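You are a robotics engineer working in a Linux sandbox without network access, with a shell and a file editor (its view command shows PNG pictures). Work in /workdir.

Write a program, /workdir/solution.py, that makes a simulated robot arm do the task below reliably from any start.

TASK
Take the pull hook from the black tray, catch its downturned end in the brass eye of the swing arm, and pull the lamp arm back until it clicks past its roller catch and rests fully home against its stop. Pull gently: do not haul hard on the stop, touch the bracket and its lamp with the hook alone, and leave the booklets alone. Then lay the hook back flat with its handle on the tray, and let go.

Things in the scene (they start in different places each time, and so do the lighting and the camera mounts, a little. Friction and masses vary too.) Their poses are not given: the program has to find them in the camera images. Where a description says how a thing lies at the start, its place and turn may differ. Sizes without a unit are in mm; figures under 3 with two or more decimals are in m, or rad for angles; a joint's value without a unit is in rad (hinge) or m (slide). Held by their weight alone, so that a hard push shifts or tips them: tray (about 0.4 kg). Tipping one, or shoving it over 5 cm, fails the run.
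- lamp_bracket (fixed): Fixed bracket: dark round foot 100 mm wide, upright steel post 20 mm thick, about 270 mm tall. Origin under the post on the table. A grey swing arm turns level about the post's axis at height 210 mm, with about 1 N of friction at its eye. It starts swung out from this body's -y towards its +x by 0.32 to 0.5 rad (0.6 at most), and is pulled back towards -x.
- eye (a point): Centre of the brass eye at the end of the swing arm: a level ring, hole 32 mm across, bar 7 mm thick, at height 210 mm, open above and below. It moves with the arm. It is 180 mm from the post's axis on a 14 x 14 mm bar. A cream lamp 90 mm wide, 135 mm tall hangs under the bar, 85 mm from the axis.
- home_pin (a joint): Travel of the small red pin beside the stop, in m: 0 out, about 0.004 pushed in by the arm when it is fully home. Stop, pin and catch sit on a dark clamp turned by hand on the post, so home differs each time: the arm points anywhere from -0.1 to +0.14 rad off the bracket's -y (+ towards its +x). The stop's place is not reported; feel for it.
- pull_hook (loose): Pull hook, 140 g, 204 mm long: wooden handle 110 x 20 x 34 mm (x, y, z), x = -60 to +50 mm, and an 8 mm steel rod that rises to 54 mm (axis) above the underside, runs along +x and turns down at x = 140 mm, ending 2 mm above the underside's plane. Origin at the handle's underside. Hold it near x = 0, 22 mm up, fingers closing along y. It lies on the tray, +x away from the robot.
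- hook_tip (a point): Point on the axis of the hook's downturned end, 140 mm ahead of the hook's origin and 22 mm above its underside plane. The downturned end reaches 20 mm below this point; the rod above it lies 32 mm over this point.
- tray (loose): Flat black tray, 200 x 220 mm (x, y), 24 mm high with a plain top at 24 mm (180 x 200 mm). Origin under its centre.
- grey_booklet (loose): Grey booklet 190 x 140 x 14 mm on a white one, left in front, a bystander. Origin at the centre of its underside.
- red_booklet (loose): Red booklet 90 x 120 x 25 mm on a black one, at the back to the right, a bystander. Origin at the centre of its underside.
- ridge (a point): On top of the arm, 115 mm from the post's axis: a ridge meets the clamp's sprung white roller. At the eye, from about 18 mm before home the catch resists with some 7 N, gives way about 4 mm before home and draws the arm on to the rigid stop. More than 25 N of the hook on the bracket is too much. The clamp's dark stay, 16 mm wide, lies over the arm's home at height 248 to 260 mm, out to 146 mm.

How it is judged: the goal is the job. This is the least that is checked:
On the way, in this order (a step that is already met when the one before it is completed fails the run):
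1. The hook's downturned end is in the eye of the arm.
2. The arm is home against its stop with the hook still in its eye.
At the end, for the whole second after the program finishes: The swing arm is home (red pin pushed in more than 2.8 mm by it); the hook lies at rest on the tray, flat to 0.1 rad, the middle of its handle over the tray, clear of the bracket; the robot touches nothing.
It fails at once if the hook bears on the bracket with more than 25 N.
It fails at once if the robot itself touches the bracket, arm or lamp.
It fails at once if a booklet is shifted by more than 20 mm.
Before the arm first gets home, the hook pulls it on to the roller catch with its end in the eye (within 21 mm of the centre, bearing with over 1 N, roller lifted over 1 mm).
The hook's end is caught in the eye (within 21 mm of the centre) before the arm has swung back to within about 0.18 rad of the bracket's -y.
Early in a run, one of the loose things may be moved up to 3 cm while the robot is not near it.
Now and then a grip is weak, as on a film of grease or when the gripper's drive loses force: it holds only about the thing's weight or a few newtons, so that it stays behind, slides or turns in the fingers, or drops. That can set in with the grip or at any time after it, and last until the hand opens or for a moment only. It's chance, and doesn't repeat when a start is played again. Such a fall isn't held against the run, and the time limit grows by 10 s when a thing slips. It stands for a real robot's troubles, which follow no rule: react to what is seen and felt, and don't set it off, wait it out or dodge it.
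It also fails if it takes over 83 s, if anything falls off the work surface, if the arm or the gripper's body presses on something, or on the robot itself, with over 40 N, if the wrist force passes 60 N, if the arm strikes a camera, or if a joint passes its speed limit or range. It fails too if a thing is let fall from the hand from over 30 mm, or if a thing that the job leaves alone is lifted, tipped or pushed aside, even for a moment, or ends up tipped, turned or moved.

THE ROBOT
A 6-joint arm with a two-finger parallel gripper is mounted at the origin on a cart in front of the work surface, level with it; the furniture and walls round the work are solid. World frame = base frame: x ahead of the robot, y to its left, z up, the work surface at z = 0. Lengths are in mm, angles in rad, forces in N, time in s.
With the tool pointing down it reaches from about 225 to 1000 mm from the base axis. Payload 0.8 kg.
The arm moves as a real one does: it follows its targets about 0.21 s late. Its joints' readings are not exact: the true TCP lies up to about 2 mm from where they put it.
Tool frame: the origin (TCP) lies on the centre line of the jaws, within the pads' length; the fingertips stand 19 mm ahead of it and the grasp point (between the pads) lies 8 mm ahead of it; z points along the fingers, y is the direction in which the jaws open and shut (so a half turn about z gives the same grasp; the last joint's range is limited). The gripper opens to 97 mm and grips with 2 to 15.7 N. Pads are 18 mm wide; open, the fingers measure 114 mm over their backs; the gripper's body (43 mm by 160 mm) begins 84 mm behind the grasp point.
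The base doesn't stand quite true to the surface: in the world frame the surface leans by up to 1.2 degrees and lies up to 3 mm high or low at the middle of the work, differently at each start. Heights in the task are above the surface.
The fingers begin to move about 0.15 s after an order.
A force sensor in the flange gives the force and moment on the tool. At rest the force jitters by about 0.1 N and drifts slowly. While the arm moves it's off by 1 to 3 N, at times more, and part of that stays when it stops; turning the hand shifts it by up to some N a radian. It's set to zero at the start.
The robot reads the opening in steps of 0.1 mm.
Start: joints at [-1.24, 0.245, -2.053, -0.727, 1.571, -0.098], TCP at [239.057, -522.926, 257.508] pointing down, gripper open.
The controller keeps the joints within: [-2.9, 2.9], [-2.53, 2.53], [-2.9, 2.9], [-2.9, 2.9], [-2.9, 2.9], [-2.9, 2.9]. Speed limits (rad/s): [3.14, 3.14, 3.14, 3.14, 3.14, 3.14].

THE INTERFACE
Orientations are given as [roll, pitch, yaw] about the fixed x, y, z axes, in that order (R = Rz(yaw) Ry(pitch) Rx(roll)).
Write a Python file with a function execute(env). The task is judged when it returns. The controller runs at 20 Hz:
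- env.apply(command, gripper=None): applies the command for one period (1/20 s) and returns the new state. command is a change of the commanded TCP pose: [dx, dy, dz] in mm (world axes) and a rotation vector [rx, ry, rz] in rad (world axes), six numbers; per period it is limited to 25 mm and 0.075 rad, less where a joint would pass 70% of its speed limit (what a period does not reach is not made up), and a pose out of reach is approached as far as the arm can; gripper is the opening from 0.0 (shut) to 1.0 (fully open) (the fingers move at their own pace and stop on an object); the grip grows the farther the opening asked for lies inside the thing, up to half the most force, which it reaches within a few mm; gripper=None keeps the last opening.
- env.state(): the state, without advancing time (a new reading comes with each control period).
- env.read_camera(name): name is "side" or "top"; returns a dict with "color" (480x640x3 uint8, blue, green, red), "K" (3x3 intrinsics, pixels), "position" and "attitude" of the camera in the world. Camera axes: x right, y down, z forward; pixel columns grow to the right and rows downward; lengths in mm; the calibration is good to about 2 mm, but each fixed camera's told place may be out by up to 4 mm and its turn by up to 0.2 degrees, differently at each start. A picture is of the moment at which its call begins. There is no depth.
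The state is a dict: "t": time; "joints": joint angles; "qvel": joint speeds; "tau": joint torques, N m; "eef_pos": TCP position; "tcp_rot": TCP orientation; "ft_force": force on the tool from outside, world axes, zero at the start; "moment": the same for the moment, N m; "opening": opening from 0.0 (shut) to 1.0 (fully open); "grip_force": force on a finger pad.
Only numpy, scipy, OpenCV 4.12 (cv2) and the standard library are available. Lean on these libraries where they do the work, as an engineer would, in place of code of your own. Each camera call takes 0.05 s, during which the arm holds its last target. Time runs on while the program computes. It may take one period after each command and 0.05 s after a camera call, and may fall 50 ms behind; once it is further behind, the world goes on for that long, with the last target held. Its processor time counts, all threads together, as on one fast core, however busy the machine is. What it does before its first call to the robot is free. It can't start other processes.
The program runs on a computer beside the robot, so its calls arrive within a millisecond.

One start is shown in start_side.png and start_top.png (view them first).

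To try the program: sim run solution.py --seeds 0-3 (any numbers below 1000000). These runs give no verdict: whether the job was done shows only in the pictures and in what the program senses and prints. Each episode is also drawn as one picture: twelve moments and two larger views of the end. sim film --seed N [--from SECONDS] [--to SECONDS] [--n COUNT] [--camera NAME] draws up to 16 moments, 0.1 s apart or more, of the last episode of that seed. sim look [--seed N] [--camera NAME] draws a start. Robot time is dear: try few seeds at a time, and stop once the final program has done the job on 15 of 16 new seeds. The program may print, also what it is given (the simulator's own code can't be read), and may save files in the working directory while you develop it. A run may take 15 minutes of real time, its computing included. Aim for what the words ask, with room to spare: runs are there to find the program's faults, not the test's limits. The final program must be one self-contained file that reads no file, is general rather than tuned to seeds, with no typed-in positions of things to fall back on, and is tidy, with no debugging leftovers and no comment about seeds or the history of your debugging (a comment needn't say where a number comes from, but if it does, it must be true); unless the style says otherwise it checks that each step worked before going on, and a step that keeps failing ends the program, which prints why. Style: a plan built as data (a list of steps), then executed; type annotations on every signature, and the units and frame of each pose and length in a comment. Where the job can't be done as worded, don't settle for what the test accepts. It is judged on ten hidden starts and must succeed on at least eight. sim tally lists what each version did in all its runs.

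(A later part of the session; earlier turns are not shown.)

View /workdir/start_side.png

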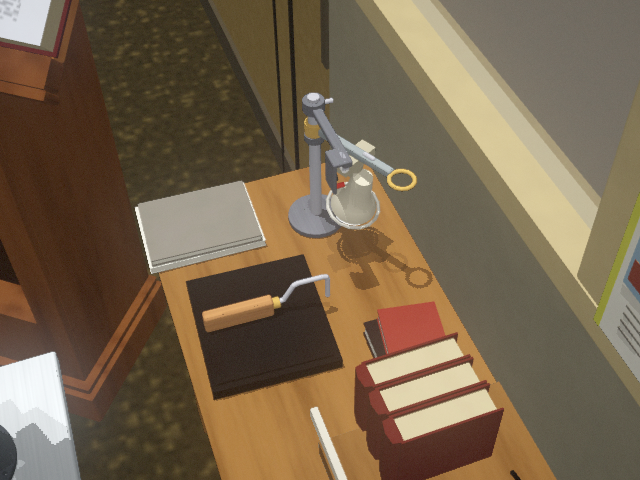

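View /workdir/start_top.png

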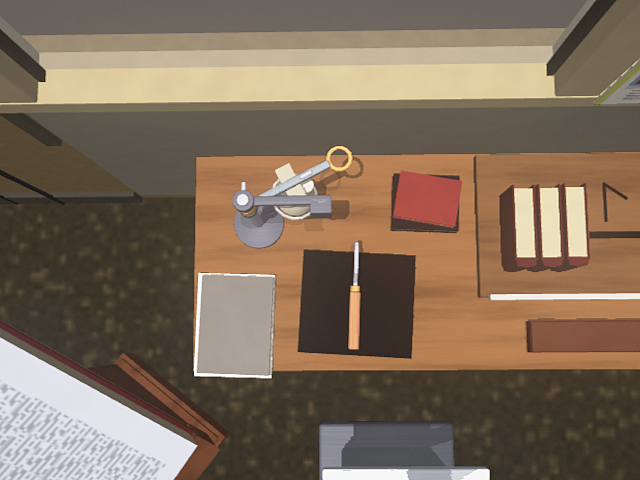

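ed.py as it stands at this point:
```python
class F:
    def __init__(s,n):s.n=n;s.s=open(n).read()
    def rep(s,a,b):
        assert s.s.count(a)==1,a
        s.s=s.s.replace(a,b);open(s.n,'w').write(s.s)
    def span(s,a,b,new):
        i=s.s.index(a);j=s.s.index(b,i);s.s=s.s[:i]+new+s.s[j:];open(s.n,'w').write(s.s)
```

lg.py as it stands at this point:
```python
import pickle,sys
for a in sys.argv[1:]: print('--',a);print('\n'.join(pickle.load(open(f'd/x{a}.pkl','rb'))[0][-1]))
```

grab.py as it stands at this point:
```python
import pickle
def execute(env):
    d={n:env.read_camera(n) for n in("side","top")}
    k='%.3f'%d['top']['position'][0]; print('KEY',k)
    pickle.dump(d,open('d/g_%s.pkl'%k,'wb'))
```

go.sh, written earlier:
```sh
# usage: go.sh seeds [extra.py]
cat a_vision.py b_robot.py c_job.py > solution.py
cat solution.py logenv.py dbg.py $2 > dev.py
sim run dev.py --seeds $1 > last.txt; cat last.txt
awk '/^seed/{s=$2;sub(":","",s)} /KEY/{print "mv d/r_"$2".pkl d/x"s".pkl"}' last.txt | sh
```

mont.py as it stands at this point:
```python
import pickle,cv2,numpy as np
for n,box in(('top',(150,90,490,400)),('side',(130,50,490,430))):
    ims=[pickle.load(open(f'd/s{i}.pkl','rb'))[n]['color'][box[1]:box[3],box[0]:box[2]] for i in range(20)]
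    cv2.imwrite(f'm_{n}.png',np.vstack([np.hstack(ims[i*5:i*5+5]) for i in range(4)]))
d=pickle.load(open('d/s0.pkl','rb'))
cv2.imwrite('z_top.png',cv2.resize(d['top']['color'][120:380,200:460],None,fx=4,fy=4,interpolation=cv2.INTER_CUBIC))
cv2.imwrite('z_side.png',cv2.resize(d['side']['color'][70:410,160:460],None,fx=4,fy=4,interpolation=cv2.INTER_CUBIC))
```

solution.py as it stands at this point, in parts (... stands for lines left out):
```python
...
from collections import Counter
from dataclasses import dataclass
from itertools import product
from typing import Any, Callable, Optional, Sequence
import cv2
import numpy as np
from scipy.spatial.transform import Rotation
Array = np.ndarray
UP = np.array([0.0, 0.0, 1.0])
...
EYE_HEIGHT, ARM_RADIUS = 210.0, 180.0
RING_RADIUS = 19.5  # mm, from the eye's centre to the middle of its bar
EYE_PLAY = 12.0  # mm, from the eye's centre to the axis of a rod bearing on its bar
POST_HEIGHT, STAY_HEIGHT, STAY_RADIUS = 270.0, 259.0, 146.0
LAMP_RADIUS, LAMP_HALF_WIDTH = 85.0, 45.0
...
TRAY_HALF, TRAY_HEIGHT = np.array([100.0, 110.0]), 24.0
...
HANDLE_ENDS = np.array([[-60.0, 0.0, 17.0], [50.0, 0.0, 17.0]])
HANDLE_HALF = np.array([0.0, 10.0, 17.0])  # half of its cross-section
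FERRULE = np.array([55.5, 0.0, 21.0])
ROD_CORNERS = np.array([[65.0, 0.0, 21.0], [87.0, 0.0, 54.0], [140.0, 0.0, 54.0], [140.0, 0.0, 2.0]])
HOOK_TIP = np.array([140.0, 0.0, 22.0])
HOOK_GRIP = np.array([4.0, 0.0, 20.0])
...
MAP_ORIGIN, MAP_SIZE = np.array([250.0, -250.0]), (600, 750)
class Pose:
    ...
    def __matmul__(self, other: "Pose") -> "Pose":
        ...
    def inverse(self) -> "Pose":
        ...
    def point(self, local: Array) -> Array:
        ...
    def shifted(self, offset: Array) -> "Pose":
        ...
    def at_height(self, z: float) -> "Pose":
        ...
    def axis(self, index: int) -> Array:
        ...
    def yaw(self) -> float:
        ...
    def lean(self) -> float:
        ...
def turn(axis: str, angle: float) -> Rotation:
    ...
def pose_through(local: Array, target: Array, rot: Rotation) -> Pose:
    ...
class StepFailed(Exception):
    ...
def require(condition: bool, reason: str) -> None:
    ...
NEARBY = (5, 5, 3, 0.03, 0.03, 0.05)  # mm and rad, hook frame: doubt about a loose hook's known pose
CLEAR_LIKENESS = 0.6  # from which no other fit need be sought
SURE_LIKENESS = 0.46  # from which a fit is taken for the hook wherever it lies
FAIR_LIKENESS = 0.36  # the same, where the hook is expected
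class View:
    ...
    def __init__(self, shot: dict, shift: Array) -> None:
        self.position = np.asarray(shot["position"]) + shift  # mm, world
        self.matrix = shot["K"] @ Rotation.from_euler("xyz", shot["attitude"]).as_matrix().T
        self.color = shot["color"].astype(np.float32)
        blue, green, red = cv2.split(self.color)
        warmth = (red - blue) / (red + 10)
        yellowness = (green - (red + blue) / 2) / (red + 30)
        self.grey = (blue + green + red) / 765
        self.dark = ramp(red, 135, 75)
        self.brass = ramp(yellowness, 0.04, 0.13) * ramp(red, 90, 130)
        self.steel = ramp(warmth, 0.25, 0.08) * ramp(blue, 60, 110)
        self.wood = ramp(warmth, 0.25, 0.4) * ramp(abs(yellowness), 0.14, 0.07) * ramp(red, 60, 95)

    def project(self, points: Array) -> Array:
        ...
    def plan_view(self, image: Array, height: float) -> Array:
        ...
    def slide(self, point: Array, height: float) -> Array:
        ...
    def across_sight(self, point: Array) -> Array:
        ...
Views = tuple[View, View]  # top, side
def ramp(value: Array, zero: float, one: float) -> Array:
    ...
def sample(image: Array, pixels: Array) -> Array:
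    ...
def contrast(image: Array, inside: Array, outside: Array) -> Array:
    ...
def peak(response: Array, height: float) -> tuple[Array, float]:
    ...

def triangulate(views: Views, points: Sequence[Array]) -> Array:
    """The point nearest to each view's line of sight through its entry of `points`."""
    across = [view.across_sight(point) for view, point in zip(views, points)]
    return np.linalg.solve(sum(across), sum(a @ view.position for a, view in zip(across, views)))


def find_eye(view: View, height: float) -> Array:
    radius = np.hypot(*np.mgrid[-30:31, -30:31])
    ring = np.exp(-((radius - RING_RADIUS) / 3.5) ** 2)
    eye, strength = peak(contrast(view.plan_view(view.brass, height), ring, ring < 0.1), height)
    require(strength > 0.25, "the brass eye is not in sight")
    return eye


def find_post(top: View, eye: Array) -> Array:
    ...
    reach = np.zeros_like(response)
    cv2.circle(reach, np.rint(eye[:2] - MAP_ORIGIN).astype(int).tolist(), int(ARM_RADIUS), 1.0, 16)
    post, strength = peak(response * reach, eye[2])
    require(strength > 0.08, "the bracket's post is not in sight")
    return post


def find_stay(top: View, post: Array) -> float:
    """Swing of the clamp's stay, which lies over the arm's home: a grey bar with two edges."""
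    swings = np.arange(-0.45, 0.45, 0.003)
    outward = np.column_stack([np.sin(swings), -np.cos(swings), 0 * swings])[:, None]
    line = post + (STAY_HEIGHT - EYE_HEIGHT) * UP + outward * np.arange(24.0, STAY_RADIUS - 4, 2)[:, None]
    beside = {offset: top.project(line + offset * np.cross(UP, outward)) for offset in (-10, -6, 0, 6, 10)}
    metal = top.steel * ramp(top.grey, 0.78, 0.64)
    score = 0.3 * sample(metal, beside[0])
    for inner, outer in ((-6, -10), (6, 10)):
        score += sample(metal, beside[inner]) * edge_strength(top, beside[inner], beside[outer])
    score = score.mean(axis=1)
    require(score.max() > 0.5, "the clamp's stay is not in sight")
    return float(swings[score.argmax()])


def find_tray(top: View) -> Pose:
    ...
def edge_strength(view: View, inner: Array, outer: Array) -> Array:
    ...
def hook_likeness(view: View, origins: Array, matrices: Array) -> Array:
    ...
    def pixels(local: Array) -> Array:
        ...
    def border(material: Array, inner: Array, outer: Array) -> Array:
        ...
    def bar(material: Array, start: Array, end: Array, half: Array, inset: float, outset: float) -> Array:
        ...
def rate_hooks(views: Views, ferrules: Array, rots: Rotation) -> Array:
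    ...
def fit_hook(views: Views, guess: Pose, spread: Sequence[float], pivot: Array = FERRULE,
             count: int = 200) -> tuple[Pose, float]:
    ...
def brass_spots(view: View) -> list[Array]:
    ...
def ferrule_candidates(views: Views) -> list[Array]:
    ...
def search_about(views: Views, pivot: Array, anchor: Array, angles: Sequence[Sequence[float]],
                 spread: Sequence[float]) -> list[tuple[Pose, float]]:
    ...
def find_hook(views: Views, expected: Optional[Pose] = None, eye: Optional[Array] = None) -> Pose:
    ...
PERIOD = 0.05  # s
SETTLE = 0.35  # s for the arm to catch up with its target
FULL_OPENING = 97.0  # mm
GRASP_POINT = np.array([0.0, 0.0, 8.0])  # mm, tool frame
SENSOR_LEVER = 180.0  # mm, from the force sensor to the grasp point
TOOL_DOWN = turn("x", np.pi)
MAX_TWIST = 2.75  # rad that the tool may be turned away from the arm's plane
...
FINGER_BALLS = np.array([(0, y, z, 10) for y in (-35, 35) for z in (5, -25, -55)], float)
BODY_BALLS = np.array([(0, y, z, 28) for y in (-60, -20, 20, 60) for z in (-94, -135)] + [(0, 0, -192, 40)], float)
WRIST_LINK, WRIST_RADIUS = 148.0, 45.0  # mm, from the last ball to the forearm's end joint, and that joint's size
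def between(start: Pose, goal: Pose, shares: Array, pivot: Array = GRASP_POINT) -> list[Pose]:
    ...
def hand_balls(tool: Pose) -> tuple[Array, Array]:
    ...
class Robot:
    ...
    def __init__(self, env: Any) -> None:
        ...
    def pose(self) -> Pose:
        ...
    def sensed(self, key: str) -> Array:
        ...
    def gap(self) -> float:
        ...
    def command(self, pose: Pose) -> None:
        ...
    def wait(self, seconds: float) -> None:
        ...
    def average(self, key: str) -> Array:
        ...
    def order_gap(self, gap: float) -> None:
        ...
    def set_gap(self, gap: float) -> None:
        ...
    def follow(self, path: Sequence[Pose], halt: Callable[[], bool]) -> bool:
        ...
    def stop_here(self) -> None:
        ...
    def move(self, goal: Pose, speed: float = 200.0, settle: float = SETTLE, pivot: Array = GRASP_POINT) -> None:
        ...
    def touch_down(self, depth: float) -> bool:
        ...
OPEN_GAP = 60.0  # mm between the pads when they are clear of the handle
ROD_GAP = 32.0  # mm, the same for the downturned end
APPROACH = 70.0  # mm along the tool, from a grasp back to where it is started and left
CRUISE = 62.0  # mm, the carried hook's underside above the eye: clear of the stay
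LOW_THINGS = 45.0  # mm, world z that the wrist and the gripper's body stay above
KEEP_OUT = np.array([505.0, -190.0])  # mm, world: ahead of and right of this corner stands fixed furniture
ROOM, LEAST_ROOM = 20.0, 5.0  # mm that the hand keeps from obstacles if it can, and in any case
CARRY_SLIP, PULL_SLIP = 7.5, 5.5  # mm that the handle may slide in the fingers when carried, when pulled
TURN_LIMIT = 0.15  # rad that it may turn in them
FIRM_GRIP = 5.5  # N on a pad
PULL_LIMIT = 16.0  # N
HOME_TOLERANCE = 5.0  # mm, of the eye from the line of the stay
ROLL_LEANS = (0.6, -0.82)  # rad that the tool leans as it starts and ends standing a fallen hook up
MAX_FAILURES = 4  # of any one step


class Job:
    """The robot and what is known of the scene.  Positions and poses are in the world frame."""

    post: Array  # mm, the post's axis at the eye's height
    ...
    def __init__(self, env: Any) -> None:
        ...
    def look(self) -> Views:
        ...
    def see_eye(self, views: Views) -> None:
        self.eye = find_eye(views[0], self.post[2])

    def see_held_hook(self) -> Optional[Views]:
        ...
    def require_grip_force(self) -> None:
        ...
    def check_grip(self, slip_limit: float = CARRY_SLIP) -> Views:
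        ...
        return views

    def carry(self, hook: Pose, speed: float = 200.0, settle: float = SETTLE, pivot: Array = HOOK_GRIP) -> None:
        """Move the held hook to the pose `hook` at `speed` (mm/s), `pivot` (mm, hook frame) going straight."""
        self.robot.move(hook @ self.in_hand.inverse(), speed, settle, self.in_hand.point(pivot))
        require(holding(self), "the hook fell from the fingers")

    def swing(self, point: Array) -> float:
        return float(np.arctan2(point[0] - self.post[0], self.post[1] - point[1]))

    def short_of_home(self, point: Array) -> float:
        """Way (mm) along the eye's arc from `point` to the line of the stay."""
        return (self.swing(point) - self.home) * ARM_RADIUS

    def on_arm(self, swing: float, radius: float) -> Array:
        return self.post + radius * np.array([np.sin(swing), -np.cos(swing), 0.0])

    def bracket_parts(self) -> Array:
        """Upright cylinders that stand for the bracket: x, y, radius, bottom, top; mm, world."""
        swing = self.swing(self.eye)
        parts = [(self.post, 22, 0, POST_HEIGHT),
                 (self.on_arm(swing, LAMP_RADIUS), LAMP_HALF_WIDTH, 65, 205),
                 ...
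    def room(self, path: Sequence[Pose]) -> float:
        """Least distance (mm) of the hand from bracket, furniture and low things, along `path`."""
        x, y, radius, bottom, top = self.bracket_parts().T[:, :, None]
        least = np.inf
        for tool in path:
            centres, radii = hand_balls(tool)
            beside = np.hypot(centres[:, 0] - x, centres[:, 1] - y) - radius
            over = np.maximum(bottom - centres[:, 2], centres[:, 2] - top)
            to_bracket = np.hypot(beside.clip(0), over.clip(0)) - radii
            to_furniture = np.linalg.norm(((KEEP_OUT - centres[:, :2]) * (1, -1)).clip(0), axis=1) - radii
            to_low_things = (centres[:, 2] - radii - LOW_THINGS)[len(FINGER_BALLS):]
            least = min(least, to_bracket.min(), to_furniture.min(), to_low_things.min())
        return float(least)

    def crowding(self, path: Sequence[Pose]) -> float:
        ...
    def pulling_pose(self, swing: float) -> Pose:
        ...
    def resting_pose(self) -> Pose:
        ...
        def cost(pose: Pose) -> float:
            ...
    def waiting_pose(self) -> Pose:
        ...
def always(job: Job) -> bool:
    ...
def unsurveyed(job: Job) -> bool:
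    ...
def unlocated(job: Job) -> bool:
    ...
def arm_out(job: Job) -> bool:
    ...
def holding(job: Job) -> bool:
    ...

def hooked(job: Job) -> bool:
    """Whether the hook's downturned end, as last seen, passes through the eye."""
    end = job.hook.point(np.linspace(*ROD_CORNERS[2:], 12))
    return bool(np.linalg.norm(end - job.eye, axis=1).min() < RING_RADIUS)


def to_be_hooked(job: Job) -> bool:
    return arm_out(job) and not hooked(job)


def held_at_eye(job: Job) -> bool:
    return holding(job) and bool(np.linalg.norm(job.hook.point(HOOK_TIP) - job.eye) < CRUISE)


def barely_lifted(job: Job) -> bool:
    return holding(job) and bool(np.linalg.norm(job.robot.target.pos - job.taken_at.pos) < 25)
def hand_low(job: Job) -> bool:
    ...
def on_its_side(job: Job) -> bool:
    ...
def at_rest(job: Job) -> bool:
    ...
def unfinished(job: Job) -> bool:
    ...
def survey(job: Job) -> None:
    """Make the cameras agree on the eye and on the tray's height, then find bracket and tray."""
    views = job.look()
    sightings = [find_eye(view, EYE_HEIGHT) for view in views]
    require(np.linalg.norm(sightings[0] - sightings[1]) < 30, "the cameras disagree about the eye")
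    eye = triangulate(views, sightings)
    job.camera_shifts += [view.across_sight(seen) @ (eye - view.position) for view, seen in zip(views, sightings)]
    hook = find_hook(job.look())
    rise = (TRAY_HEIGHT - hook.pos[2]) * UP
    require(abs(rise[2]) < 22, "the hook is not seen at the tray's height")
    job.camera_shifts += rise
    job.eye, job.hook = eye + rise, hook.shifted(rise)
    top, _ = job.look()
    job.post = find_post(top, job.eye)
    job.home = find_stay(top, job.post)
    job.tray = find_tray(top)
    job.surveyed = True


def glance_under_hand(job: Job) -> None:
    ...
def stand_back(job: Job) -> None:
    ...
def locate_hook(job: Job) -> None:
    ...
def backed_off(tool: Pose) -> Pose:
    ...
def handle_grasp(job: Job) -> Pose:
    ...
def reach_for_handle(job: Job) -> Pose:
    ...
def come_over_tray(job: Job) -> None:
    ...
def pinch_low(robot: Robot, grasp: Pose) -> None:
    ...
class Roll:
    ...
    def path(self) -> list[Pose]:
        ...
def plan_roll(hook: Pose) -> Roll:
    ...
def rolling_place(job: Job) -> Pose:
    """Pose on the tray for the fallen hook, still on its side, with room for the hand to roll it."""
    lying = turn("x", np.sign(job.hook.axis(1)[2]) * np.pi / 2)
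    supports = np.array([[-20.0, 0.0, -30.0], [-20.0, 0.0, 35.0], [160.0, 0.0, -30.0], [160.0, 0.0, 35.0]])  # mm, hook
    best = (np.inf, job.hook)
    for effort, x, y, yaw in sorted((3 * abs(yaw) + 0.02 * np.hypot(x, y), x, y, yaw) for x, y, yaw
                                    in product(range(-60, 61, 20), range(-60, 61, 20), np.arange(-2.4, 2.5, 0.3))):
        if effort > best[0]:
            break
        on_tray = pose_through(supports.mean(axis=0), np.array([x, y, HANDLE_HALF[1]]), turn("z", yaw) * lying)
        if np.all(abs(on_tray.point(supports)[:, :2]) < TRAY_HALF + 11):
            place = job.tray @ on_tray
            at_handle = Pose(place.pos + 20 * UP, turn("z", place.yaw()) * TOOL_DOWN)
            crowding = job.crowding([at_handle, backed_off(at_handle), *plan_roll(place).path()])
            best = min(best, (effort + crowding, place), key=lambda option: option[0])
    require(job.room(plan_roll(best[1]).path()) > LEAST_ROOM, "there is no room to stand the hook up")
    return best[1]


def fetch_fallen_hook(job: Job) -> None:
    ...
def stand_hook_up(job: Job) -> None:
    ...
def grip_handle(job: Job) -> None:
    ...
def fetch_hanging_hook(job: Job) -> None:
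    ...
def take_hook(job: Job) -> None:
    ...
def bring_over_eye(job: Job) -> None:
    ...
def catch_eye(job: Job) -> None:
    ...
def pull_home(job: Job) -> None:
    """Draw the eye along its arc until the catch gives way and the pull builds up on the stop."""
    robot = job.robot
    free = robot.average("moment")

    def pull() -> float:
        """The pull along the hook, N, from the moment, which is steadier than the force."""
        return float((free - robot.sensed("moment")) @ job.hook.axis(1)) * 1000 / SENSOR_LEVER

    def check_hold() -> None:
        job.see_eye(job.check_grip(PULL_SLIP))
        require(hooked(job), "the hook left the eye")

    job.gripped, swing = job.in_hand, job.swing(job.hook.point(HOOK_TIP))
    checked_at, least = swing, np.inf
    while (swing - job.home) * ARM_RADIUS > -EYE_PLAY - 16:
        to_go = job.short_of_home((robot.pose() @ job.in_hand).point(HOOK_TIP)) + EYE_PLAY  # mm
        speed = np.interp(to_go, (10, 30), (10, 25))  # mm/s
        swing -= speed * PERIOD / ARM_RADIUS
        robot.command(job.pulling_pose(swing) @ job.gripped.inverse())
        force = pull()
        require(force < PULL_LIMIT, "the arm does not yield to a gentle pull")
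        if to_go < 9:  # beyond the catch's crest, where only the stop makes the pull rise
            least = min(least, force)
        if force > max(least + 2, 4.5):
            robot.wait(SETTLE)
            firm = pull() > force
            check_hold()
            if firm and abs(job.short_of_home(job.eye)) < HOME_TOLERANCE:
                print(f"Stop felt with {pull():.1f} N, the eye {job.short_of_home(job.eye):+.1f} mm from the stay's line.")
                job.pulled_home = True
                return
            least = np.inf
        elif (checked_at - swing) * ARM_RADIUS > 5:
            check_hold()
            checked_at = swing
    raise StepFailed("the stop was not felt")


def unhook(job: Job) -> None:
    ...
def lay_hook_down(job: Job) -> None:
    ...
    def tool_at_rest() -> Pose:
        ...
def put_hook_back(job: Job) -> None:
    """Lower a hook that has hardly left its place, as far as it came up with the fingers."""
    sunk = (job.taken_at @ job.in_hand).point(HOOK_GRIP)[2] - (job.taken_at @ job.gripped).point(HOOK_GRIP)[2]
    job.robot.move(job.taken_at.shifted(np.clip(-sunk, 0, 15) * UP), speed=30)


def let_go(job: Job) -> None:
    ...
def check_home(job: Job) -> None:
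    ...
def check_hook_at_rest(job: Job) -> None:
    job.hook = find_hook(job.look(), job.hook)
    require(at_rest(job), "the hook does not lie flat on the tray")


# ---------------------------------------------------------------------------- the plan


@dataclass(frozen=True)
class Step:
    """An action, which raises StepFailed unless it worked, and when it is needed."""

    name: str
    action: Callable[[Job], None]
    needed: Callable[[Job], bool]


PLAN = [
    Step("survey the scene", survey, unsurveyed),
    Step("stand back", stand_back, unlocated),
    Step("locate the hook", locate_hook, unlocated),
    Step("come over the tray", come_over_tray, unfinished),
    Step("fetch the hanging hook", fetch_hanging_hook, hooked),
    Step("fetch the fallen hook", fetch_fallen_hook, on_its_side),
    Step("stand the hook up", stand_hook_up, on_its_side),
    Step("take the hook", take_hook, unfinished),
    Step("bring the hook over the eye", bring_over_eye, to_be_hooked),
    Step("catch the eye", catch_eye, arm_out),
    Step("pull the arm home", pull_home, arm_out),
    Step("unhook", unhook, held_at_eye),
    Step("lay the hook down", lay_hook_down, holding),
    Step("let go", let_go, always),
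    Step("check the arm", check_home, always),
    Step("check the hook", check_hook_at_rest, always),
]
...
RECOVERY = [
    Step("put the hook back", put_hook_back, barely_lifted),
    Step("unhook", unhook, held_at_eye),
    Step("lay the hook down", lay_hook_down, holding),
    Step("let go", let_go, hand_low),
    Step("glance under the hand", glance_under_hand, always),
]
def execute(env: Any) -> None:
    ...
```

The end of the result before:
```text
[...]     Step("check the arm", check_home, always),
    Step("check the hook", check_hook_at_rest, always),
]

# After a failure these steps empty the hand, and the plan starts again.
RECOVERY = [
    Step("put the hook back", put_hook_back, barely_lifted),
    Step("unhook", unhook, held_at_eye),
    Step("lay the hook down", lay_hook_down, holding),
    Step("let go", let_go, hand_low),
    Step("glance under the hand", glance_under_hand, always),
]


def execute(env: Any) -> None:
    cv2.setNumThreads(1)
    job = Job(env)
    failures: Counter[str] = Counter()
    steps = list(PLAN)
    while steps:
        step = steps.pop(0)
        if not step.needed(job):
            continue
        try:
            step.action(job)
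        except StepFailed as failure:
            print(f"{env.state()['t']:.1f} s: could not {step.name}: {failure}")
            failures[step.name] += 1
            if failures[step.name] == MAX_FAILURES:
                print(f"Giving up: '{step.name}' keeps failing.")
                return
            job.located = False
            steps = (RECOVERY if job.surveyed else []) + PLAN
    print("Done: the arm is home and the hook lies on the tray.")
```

```bash
cd /workdir; python3 - <<'E'
from ed import F
f=F('c_job.py')
f.rep('''as far as it came up with the fingers."""''','''as far as it came up with the fingers, and let go."""''')
f.rep('''np.clip(-sunk, 0, 15) * UP), speed=30)
''','''np.clip(sunk, 0, 15) * UP), speed=30)
    let_go(job)
''')
f.span("    sunk = (job.taken_at","    job.robot.move(job.taken_at.shifted","    sunk = (job.in_hand.point(HOOK_GRIP) - job.gripped.point(HOOK_GRIP))[2]  # mm, along the tool\n")
f.span("def to_be_hooked","def held_at_eye","");f.rep("to_be_hooked","arm_out")
f.rep("    checked_at, least = swing, np.inf\n","    checked_at = swing\n    most, least = 0.0, np.inf  # N: the highest pull, and the lowest beyond the catch's crest\n")
f.span("        if to_go < 9:","            least = min","        most = max(most, force)\n        if to_go < 9 and most > 5:  # taut and beyond the crest, where only the stop makes the pull rise\n")
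f.span("            if firm and","                job.pulled_home = True",'''            short = job.short_of_home(job.eye)  # mm
            if firm and abs(short) < HOME_TOLERANCE:
                print(f"Stop felt with {pull():.1f} N, the eye {short:+.1f} mm from the stay's line.")
''')
f.rep('''    supports = np.array([[-20.0, 0.0, -30.0], [-20.0, 0.0, 35.0], [160.0, 0.0, -30.0], [160.0, 0.0, 35.0]])  # mm, hook
''','''    supports = np.array(list(product((-20.0, 160.0), (0.0,), (-30.0, 35.0))))  # mm, hook frame: patch the roll needs
''')
f.rep('''    def swing(self, point: Array) -> float:
''','''    def swing(self, point: Array) -> float:
        """Swing (rad) of `point` (mm, world)."""
''')
f.rep('''radius: float) -> Array:
        return self.post''','''radius: float) -> Array:
        """World point (mm) at the eye's height, `radius` (mm) from the post at `swing` (rad)."""
        return self.post''')
E
sh go.sh 17 weak.py; python3 lg.py 17| grep -e == -e 'short -\?[0-9]\.'|cut -c1-140; awk 'length>120' solution.py
```

```text
seed 17: ran (58.23 s, 1.63 s of it while the program computed)
  peaks (forces smoothed over 0.04 s; joint_speed as a share of its limit): {'wrist_N': 12.14, 'joint_speed': 0.31}
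  printed:
    8.3 s: could not take the hook: TEST
    26.1 s: could not pull the arm home: TEST
    Stop felt with 7.1 N, the eye +0.9 mm from the stay's line.
    Done: the arm is home and the hook lies on the tray.
    KEY 426.164
seed 17 drawn, picture: /workdir/pics/film_60_17.png
1 run
== 0.0 survey the scene
== 0.5 stand back
== 3.0 locate the hook
== 3.3 come over the tray
== 4.5 take the hook
== 8.3 put the hook back
== 10.9 glance under the hand
== 11.0 come over the tray
== 11.5 take the hook
== 15.3 bring the hook over the eye
== 19.8 catch the eye
== 21.1 pull the arm home
== 26.1 unhook
28.13 lik [0.61] slid [-1.07 -0.24  0.57] turn [ 0.   -0.02  0.  ] gf 7.8 tip-eye [-1.14  1.52 77.29] short 8.9
== 28.1 lay the hook down
29.43 lik [0.63] slid [-1.86  0.42  0.78] turn [ 0.   -0.01  0.  ] gf 7.8 tip-eye [-74.98 -45.85  80.07] short 8.9
== 33.3 let go
== 35.1 glance under the hand
== 35.2 come over the tray
== 35.4 take the hook
38.02 lik [0.67] slid [-1.08 -2.15  2.57] turn [ 0. -0.  0.] gf 7.8 tip-eye [ -70.18  -47.81 -166.39] short 8.9
39.02 lik [0.67] slid [ 0.18  0.42 -0.62] turn [ 0.   -0.01  0.  ] gf 7.8 tip-eye [ -70.67  -48.28 -153.02] short 8.9
== 39.0 bring the hook over the eye
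41.23 lik [0.63] slid [ 0.17  0.18 -4.75] turn [-0.   -0.02  0.  ] gf 7.8 tip-eye [-71.66 -48.17  85.47] short 8.9
42.98 lik [0.6] slid [ 0.57 -0.72 -2.12] turn [-0.  0. -0.] gf 7.8 tip-eye [ 0.81  0.5  42.8 ] short 8.9
== 43.0 catch the eye
44.23 lik [0.59] slid [ 0.34 -0.74 -1.94] turn [-0. -0. -0.] gf 7.8 tip-eye [-0.3   1.26  3.23] short 8.9
== 44.2 pull the arm home
44.77 lik [0.58] slid [0.03 0.02 0.97] turn [-0.  0. -0.] gf 7.8 tip-eye [-2.05 -1.28 -0.06] short 8.9
45.23 lik [0.58] slid [-0.03  0.18 -0.61] turn [-0. -0.  0.] gf 7.8 tip-eye [-7.48 -2.13  2.49] short 8.9
45.83 lik [0.59] slid [0.13 0.16 0.16] turn [-0.   -0.01  0.  ] gf 7.8 tip-eye [-12.29  -0.38   2.41] short 8.9
46.42 lik [0.6] slid [ 0.14 -0.27  1.26] turn [-0.   -0.01  0.  ] gf 7.8 tip-eye [-11.77   0.41   1.55] short 2.9
46.92 lik [0.61] slid [ 0.62 -0.29  0.64] turn [ 0.   -0.02  0.  ] gf 7.9 tip-eye [-11.22   0.46   1.  ] short 0.9
== 46.9 unhook
48.88 lik [0.62] slid [ 0.68 -0.14  0.6 ] turn [ 0.   -0.02  0.  ] gf 7.8 tip-eye [-4.03  0.22 79.41] short 1.9
== 48.9 lay the hook down
50.12 lik [0.63] slid [0.26 0.49 0.48] turn [ 0.   -0.03  0.  ] gf 7.8 tip-eye [-67.65 -46.01  81.89] short 1.9
== 54.0 let go
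== 55.7 check the arm
== 55.8 check the hook
```

```bash
cd /workdir; cat > t4.py <<'E'
from solution import *
import pickle
from scipy.optimize import minimize
for a in (5,6,7,8,9,10,11,12,13,15,16,17):
    st,im=pickle.load(open(f'd/x{a}.pkl','rb'));T=float([l for l in st[-1] if 'unhook' in l][-1].split()[1])
    k=min(range(0,len(im),2),key=lambda k:abs(im[k][1]['t']-T+.1));o=[]
    for kk in(k,-2):
        v=View(dict(im[kk][2],color=cv2.imdecode(im[kk][2]['color'],1)),0);e=find_eye(v,210)
        th=np.linspace(-2.1,2.1,80);P=np.c_[np.cos(th),np.sin(th),0*th]*19.5;B=cv2.GaussianBlur(v.brass,(0,0),1.2)
        g=np.mgrid[-3:3:.1,-3:3:.1].reshape(2,-1).T;c=e+np.c_[g,0*g[:,0]]
        o.append(c[sample(B,v.project(c[:,None]+P)).mean(1).argmax()])
    print(a,'pull %.1f N'%(-im[k][1]['moment'][1]/.18),'spring-back %.1f mm'%(o[1]-o[0])[0])
E
python3 t4.py; sim run solution.py --seeds 100-107
```

```text
5 pull 7.9 N spring-back 0.0 mm
6 pull 7.1 N spring-back 0.1 mm
7 pull 7.4 N spring-back 0.1 mm
8 pull 8.0 N spring-back 0.4 mm
9 pull 7.6 N spring-back 0.1 mm
10 pull 7.4 N spring-back 0.3 mm
11 pull 8.0 N spring-back 0.1 mm
12 pull 8.0 N spring-back 0.2 mm
13 pull 8.1 N spring-back 0.3 mm
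15 pull 10.0 N spring-back 0.2 mm
16 pull 6.8 N spring-back 0.2 mm
17 pull 7.1 N spring-back 0.1 mm
seed 100: ran (53.58 s, 1.33 s of it while the program computed)
  peaks (forces smoothed over 0.04 s; joint_speed as a share of its limit): {'wrist_N': 10.62, 'joint_speed': 0.3}
  printed:
    8.3 s: could not take the hook: the hook slid 14 mm and turned 0.00 rad in the fingers
    14.1 s: could not take the hook: the gripper has lost force
    20.8 s: could not take the hook: the hook slid 6 mm and turned 0.21 rad in the fingers
    Stop felt with 8.2 N, the eye +0.6 mm from the stay's line.
    Done: the arm is home and the hook lies on the tray.
seed 101: ran (31.22 s, 1.67 s of it while the program computed)
  peaks (forces smoothed over 0.04 s; joint_speed as a share of its limit): {'wrist_N': 10.94, 'joint_speed': 0.29}
  printed:
    Stop felt with 7.2 N, the eye -0.2 mm from the stay's line.
    Done: the arm is home and the hook lies on the tray.
seed 102: ran (30.34 s, 0.59 s of it while the program computed)
  peaks (forces smoothed over 0.04 s; joint_speed as a share of its limit): {'wrist_N': 10.58, 'joint_speed': 0.3}
  printed:
    Stop felt with 8.2 N, the eye -0.9 mm from the stay's line.
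    Done: the arm is home and the hook lies on the tray.
seed 103: ran (34.05 s, 1.65 s of it while the program computed)
  peaks (forces smoothed over 0.04 s; joint_speed as a share of its limit): {'wrist_N': 10.75, 'joint_speed': 0.29}
  printed:
    Stop felt with 8.5 N, the eye -1.6 mm from the stay's line.
    Done: the arm is home and the hook lies on the tray.
seed 104: ran (29.82 s, 0.52 s of it while the program computed)
  peaks (forces smoothed over 0.04 s; joint_speed as a share of its limit): {'wrist_N': 10.46, 'joint_speed': 0.3}
  printed:
    Stop felt with 8.3 N, the eye -1.6 mm from the stay's line.
    Done: the arm is home and the hook lies on the tray.
seed 105: ran (30.78 s, 0.58 s of it while the program computed)
  peaks (forces smoothed over 0.04 s; joint_speed as a share of its limit): {'wrist_N': 10.88, 'joint_speed': 0.3}
  printed:
    Stop felt with 8.1 N, the eye +1.6 mm from the stay's line.
    Done: the arm is home and the hook lies on the tray.
seed 106: ran (78.55 s, 2.6 s of it while the program computed)
  peaks (forces smoothed over 0.04 s; joint_speed as a share of its limit): {'wrist_N': 11.91, 'joint_speed': 0.28}
  printed:
    14.3 s: could not catch the eye: the brass eye is not in sight
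    27.3 s: could not take the hook: the hook slid 15 mm and turned 0.00 rad in the fingers
    39.4 s: could not catch the eye: the brass eye is not in sight
    58.3 s: could not catch the eye: the brass eye is not in sight
    77.2 s: could not catch the eye: the brass eye is not in sight
    Giving up: 'catch the eye' keeps failing.
seed 107: ran (32.72 s, 1.02 s of it while the program computed)
  peaks (forces smoothed over 0.04 s; joint_speed as a share of its limit): {'wrist_N': 10.58, 'joint_speed': 0.28}
  printed:
    Stop felt with 9.4 N, the eye +0.3 mm from the stay's line.
    Done: the arm is home and the hook lies on the tray.
seed 100 drawn, picture: /workdir/pics/film_68_100.png
seed 101 drawn, picture: /workdir/pics/film_68_101.png
seed 102 drawn, picture: /workdir/pics/film_68_102.png
seed 103 drawn, picture: /workdir/pics/film_68_103.png
seed 104 drawn, picture: /workdir/pics/film_68_104.png
seed 105 drawn, picture: /workdir/pics/film_68_105.png
seed 106 drawn, picture: /workdir/pics/film_68_106.png
seed 107 drawn, picture: /workdir/pics/film_68_107.png
8 run
```

```bash
cd /workdir; cat > stop.py <<'E'

MAX_FAILURES=1
E
sh go.sh 106 stop.py; cp d/x106.pkl keep/; python3 lg.py 106 | tail -6; python3 - <<'E'
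from solution import *
import pickle
st,im=pickle.load(open('d/x106.pkl','rb'));o=[]
for k in(0,-6,-2):
    v=View(dict(im[k][2],color=cv2.imdecode(im[k][2]['color'],1)),0)
    if k==0:e=find_eye(v,210);u,w=v.project(e).astype(int)
    th=np.linspace(-2,2,5);print(sample(v.color,v.project((e+np.c_[np.cos(th),np.sin(th),0*th]*19.5)[None])).round()[0].tolist())
    s=np.s_[w-40:w+80,u-60:u+60];o.append(np.vstack([v.color[s],np.dstack([v.brass[s]*255]*3)]))
cv2.imwrite('o.png',cv2.resize(np.hstack(o).astype(np.uint8),None,fx=4,fy=4,interpolation=0))
E
```

View /workdir/o.png

```text
seed 106: ran (15.87 s, 0.97 s of it while the program computed)
  peaks (forces smoothed over 0.04 s; joint_speed as a share of its limit): {'wrist_N': 3.37, 'joint_speed': 0.28}
  printed:
    14.3 s: could not catch the eye: the brass eye is not in sight
    Giving up: 'catch the eye' keeps failing.
    KEY 383.221
seed 106 drawn, picture: /workdir/pics/film_69_106.png
1 run
8.12 lik [0.62] slid [-0.08  0.13 -0.29] turn [ 0.   -0.01  0.  ] gf 7.8 tip-eye [-122.1  -122.21 -150.52] short 102.1
== 8.1 bring the hook over the eye
10.72 lik [0.56] slid [-0.74 -0.22 -0.61] turn [ 0.   -0.01  0.  ] gf 7.8 tip-eye [-130.02  -62.83   82.52] short 102.1
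12.83 lik [0.39 0.39 0.39] slid [-1.98 -1.19 -0.04] turn [ 0.   -0.02  0.  ] gf 7.8 UNSEEN
== 12.8 catch the eye
14.30 lik [0.38 0.38 0.38] slid [-1.68 -1.3   0.21] turn [ 0.   -0.01  0.  ] gf 7.8 UNSEEN
[[143.0, 233.0, 251.0], [145.0, 236.0, 253.0], [146.0, 237.0, 252.0], [142.0, 232.0, 252.0], [194.0, 210.0, 216.0]]
[[89.0, 147.0, 179.0], [93.0, 154.0, 191.0], [210.0, 201.0, 199.0], [137.0, 227.0, 251.0], [187.0, 203.0, 210.0]]
[[88.0, 144.0, 175.0], [93.0, 156.0, 192.0], [129.0, 216.0, 245.0], [138.0, 228.0, 251.0], [188.0, 205.0, 212.0]]
```

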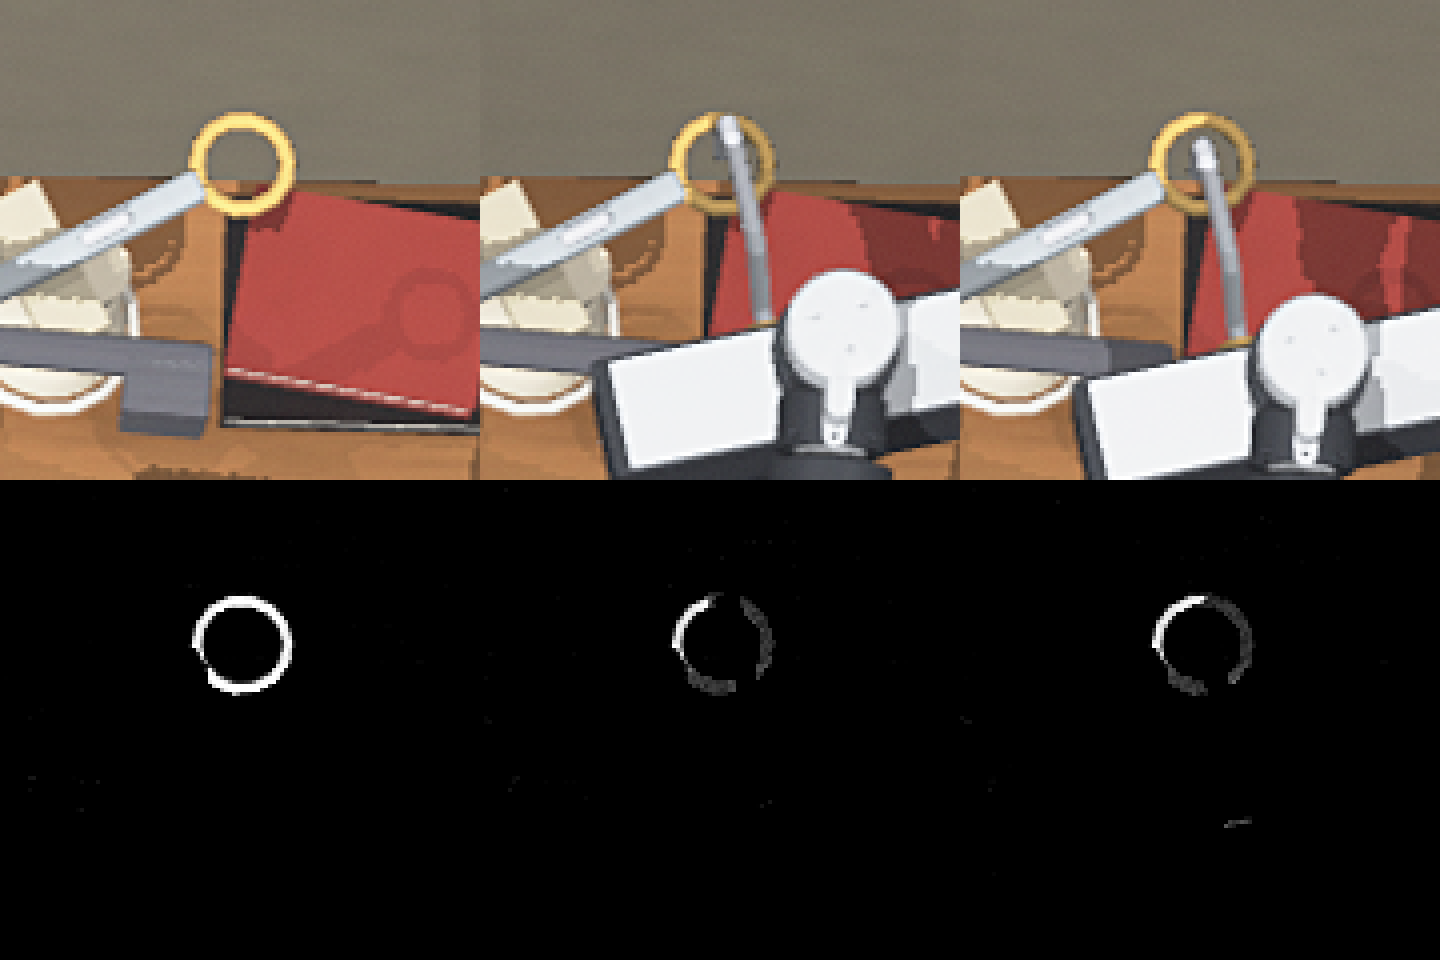

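```bash
cd /workdir; sim run grab.py --seeds 20-49 | awk '/^seed/{s=$2;sub(":","",s)} /KEY/{print "mv d/g_"$2".pkl d/s"s".pkl"}' | sh
python3 - <<'E'
from ed import F
f=F('a_vision.py')
f.rep('''        self.grey =''','''        yellowness -= np.median(yellowness[(warmth > 0.45) & (red > 140)][::16])  # the table's wood shows the tint
        self.grey =''')
f.rep("ramp(yellowness, 0.04, 0.13) * ramp(red, 90, 130)","ramp(yellowness, 0.035, 0.095) * ramp(warmth, 0.18, 0.3) * ramp(red, 80, 115)")
f.span("def find_eye","def find_stay",'''def arm_length_from(point: Array) -> Array:
    """Plan-view mask of the places an arm's length from `point` (mm, world)."""
    mask = np.zeros(MAP_SIZE[::-1], np.float32)
    return cv2.circle(mask, np.rint(point[:2] - MAP_ORIGIN).astype(int).tolist(), int(ARM_RADIUS), 1.0, 16)


def find_eye(view: View, post: Optional[Array] = None) -> Array:
    """Centre (mm, world) of the brass ring, sought on its arc about `post` if that is known."""
    height, allowed = (EYE_HEIGHT, 1.0) if post is None else (post[2], arm_length_from(post))
    radius = np.hypot(*np.mgrid[-30:31, -30:31])  # mm
    ring = np.exp(-((radius - RING_RADIUS) / 3.5) ** 2)
    eye, strength = peak(allowed * contrast(view.plan_view(view.brass, height), ring, ring < 0.1), height)
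    require(strength > 0.18, "the brass eye is not in sight")
    return eye


def find_post(top: View, eye: Array) -> Array:
    """The post's axis (mm, world) at the eye's height, from its bright end in the dark clamp."""
    height = eye[2] + POST_HEIGHT - EYE_HEIGHT
    radius = np.hypot(*np.mgrid[-20:21, -20:21])  # mm
    core, collar = radius < 9, (radius > 12) & (radius < 17)
    response = contrast(top.plan_view(top.grey, height), core, collar)
    response *= cv2.blur(top.plan_view(top.steel, height), (25, 25))
    post, strength = peak(response * arm_length_from(eye), eye[2])
    require(strength > 0.08, "the bracket's post is not in sight")
    return post


''')
f=F('c_job.py')
f.rep("find_eye(views[0], self.post[2])","find_eye(views[0], self.post)");f.rep("find_eye(view, EYE_HEIGHT)","find_eye(view)")
f.rep("MAX_FAILURES = 4","MAX_FAILURES = 6")
F('dbg.py').rep("j.post[2]","j.post")
E
cat a_vision.py b_robot.py c_job.py > solution.py; cat > t5.py <<'E'
import solution as S
from solution import *
import pickle,glob
np.set_printoptions(suppress=True,precision=2,linewidth=200)
P=[];L=[];_p=S.peak;_f=S.fit_hook
def pk(r,h):
    o=_p(r,h);r=r.copy();cv2.circle(r,tuple(map(int,o[0][:2]-MAP_ORIGIN)),25,0,-1);P.append((o[1],r.max()));return o
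def ff(*a):r=_f(*a);L.append(r[1]);return r
S.peak=pk;S.fit_hook=ff
class E:
    s=dict(eef_pos=[0,0,0.],tcp_rot=[0,0,0.])
    def state(s):return s.s
    def read_camera(s,n):return s.d[n]
rows=[]
for i in range(50):
    e=E();e.d=pickle.load(open(f'd/s{i}.pkl','rb'));j=Job(e);P.clear();L.clear()
    try:survey(j);g=handle_grasp(j)
    except StepFailed as x:print(i,x);continue
    rows.append([*np.ravel(P),max(L),np.linalg.norm(j.eye-j.post),j.home,j.swing(j.eye),at_rest(j),j.room([g]),g.lean()])
print('eyeT 2nd eyeS 2nd post 2nd hook R home swing rest room lean');print(np.min(rows,0));print(np.max(rows,0))
for a in (106,5,6,7,8,9,10,11,12,13,15):
    st,im=pickle.load(open(f'd/x{a}.pkl','rb'));e=E();j=Job(e);lk=[];ey=[];fl=[];ok=False
    for k in range(0,len(im),2):
        e.d={n:dict(r,color=cv2.imdecode(r['color'],1)) for n,_,r in im[k:k+2]};e.s=im[k][1]
        if k==0:survey(j)
        P.clear();j.see_eye(j.look());ey.append(P[0]);L.clear()
        if holding(j):
            if not ok:j.in_hand=pose_through(HOOK_GRIP,GRASP_POINT,TOOL_DOWN)
            j.see_held_hook()
            if not ok:g=j.in_hand
            ok=True;lk.append((L[0],np.hypot(*(j.in_hand.point(HOOK_GRIP)-g.point(HOOK_GRIP))[[0,2]])))
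        else:
            j.hook=find_hook(j.look(),j.resting_pose() if e.s['t']>25 else j.hook,j.eye);ok=False;fl.append(max(L))
    print(a,'eye %.2f rival %.2f held %.2f slid %.1f loose %.2f'%(np.min(ey,0)[0],np.max(ey,0)[1],np.min(lk,0)[0],np.max(lk,0)[1],min(fl)),'%.1f'%j.short_of_home(j.eye),at_rest(j))
E
OMP_NUM_THREADS=1 python3 t5.py
```

```text
eyeT 2nd eyeS 2nd post 2nd hook R home swing rest room lean
[  0.56   0.09   0.49   0.08   0.31   0.06   0.79 178.13  -0.11   0.29   1.    61.67   3.14]
[  0.76   0.17   0.86   0.22   0.47   0.22   0.89 182.52   0.16   0.51   1.    73.1    3.14]
106 eye 0.51 rival 0.11 held 0.39 slid 1.6 loose 0.71 101.1 True
5 eye 0.64 rival 0.13 held 0.50 slid 13.6 loose 0.64 -0.6 True
6 eye 0.62 rival 0.11 held 0.46 slid 2.6 loose 0.70 -2.2 True
7 eye 0.62 rival 0.13 held 0.47 slid 1.9 loose 0.69 -0.1 True
8 eye 0.66 rival 0.13 held 0.47 slid 2.8 loose 0.76 -2.0 True
9 eye 0.64 rival 0.13 held 0.43 slid 1.4 loose 0.69 1.1 True
10 eye 0.60 rival 0.13 held 0.49 slid 1.9 loose 0.65 0.8 True
11 eye 0.56 rival 0.14 held 0.48 slid 12.1 loose 0.74 1.0 True
12 eye 0.53 rival 0.12 held 0.48 slid 3.9 loose 0.68 -1.1 True
13 eye 0.65 rival 0.12 held 0.56 slid 2.6 loose 0.69 -2.4 True
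15 eye 0.59 rival 0.12 held 0.50 slid 2.7 loose 0.69 -0.9 True
```

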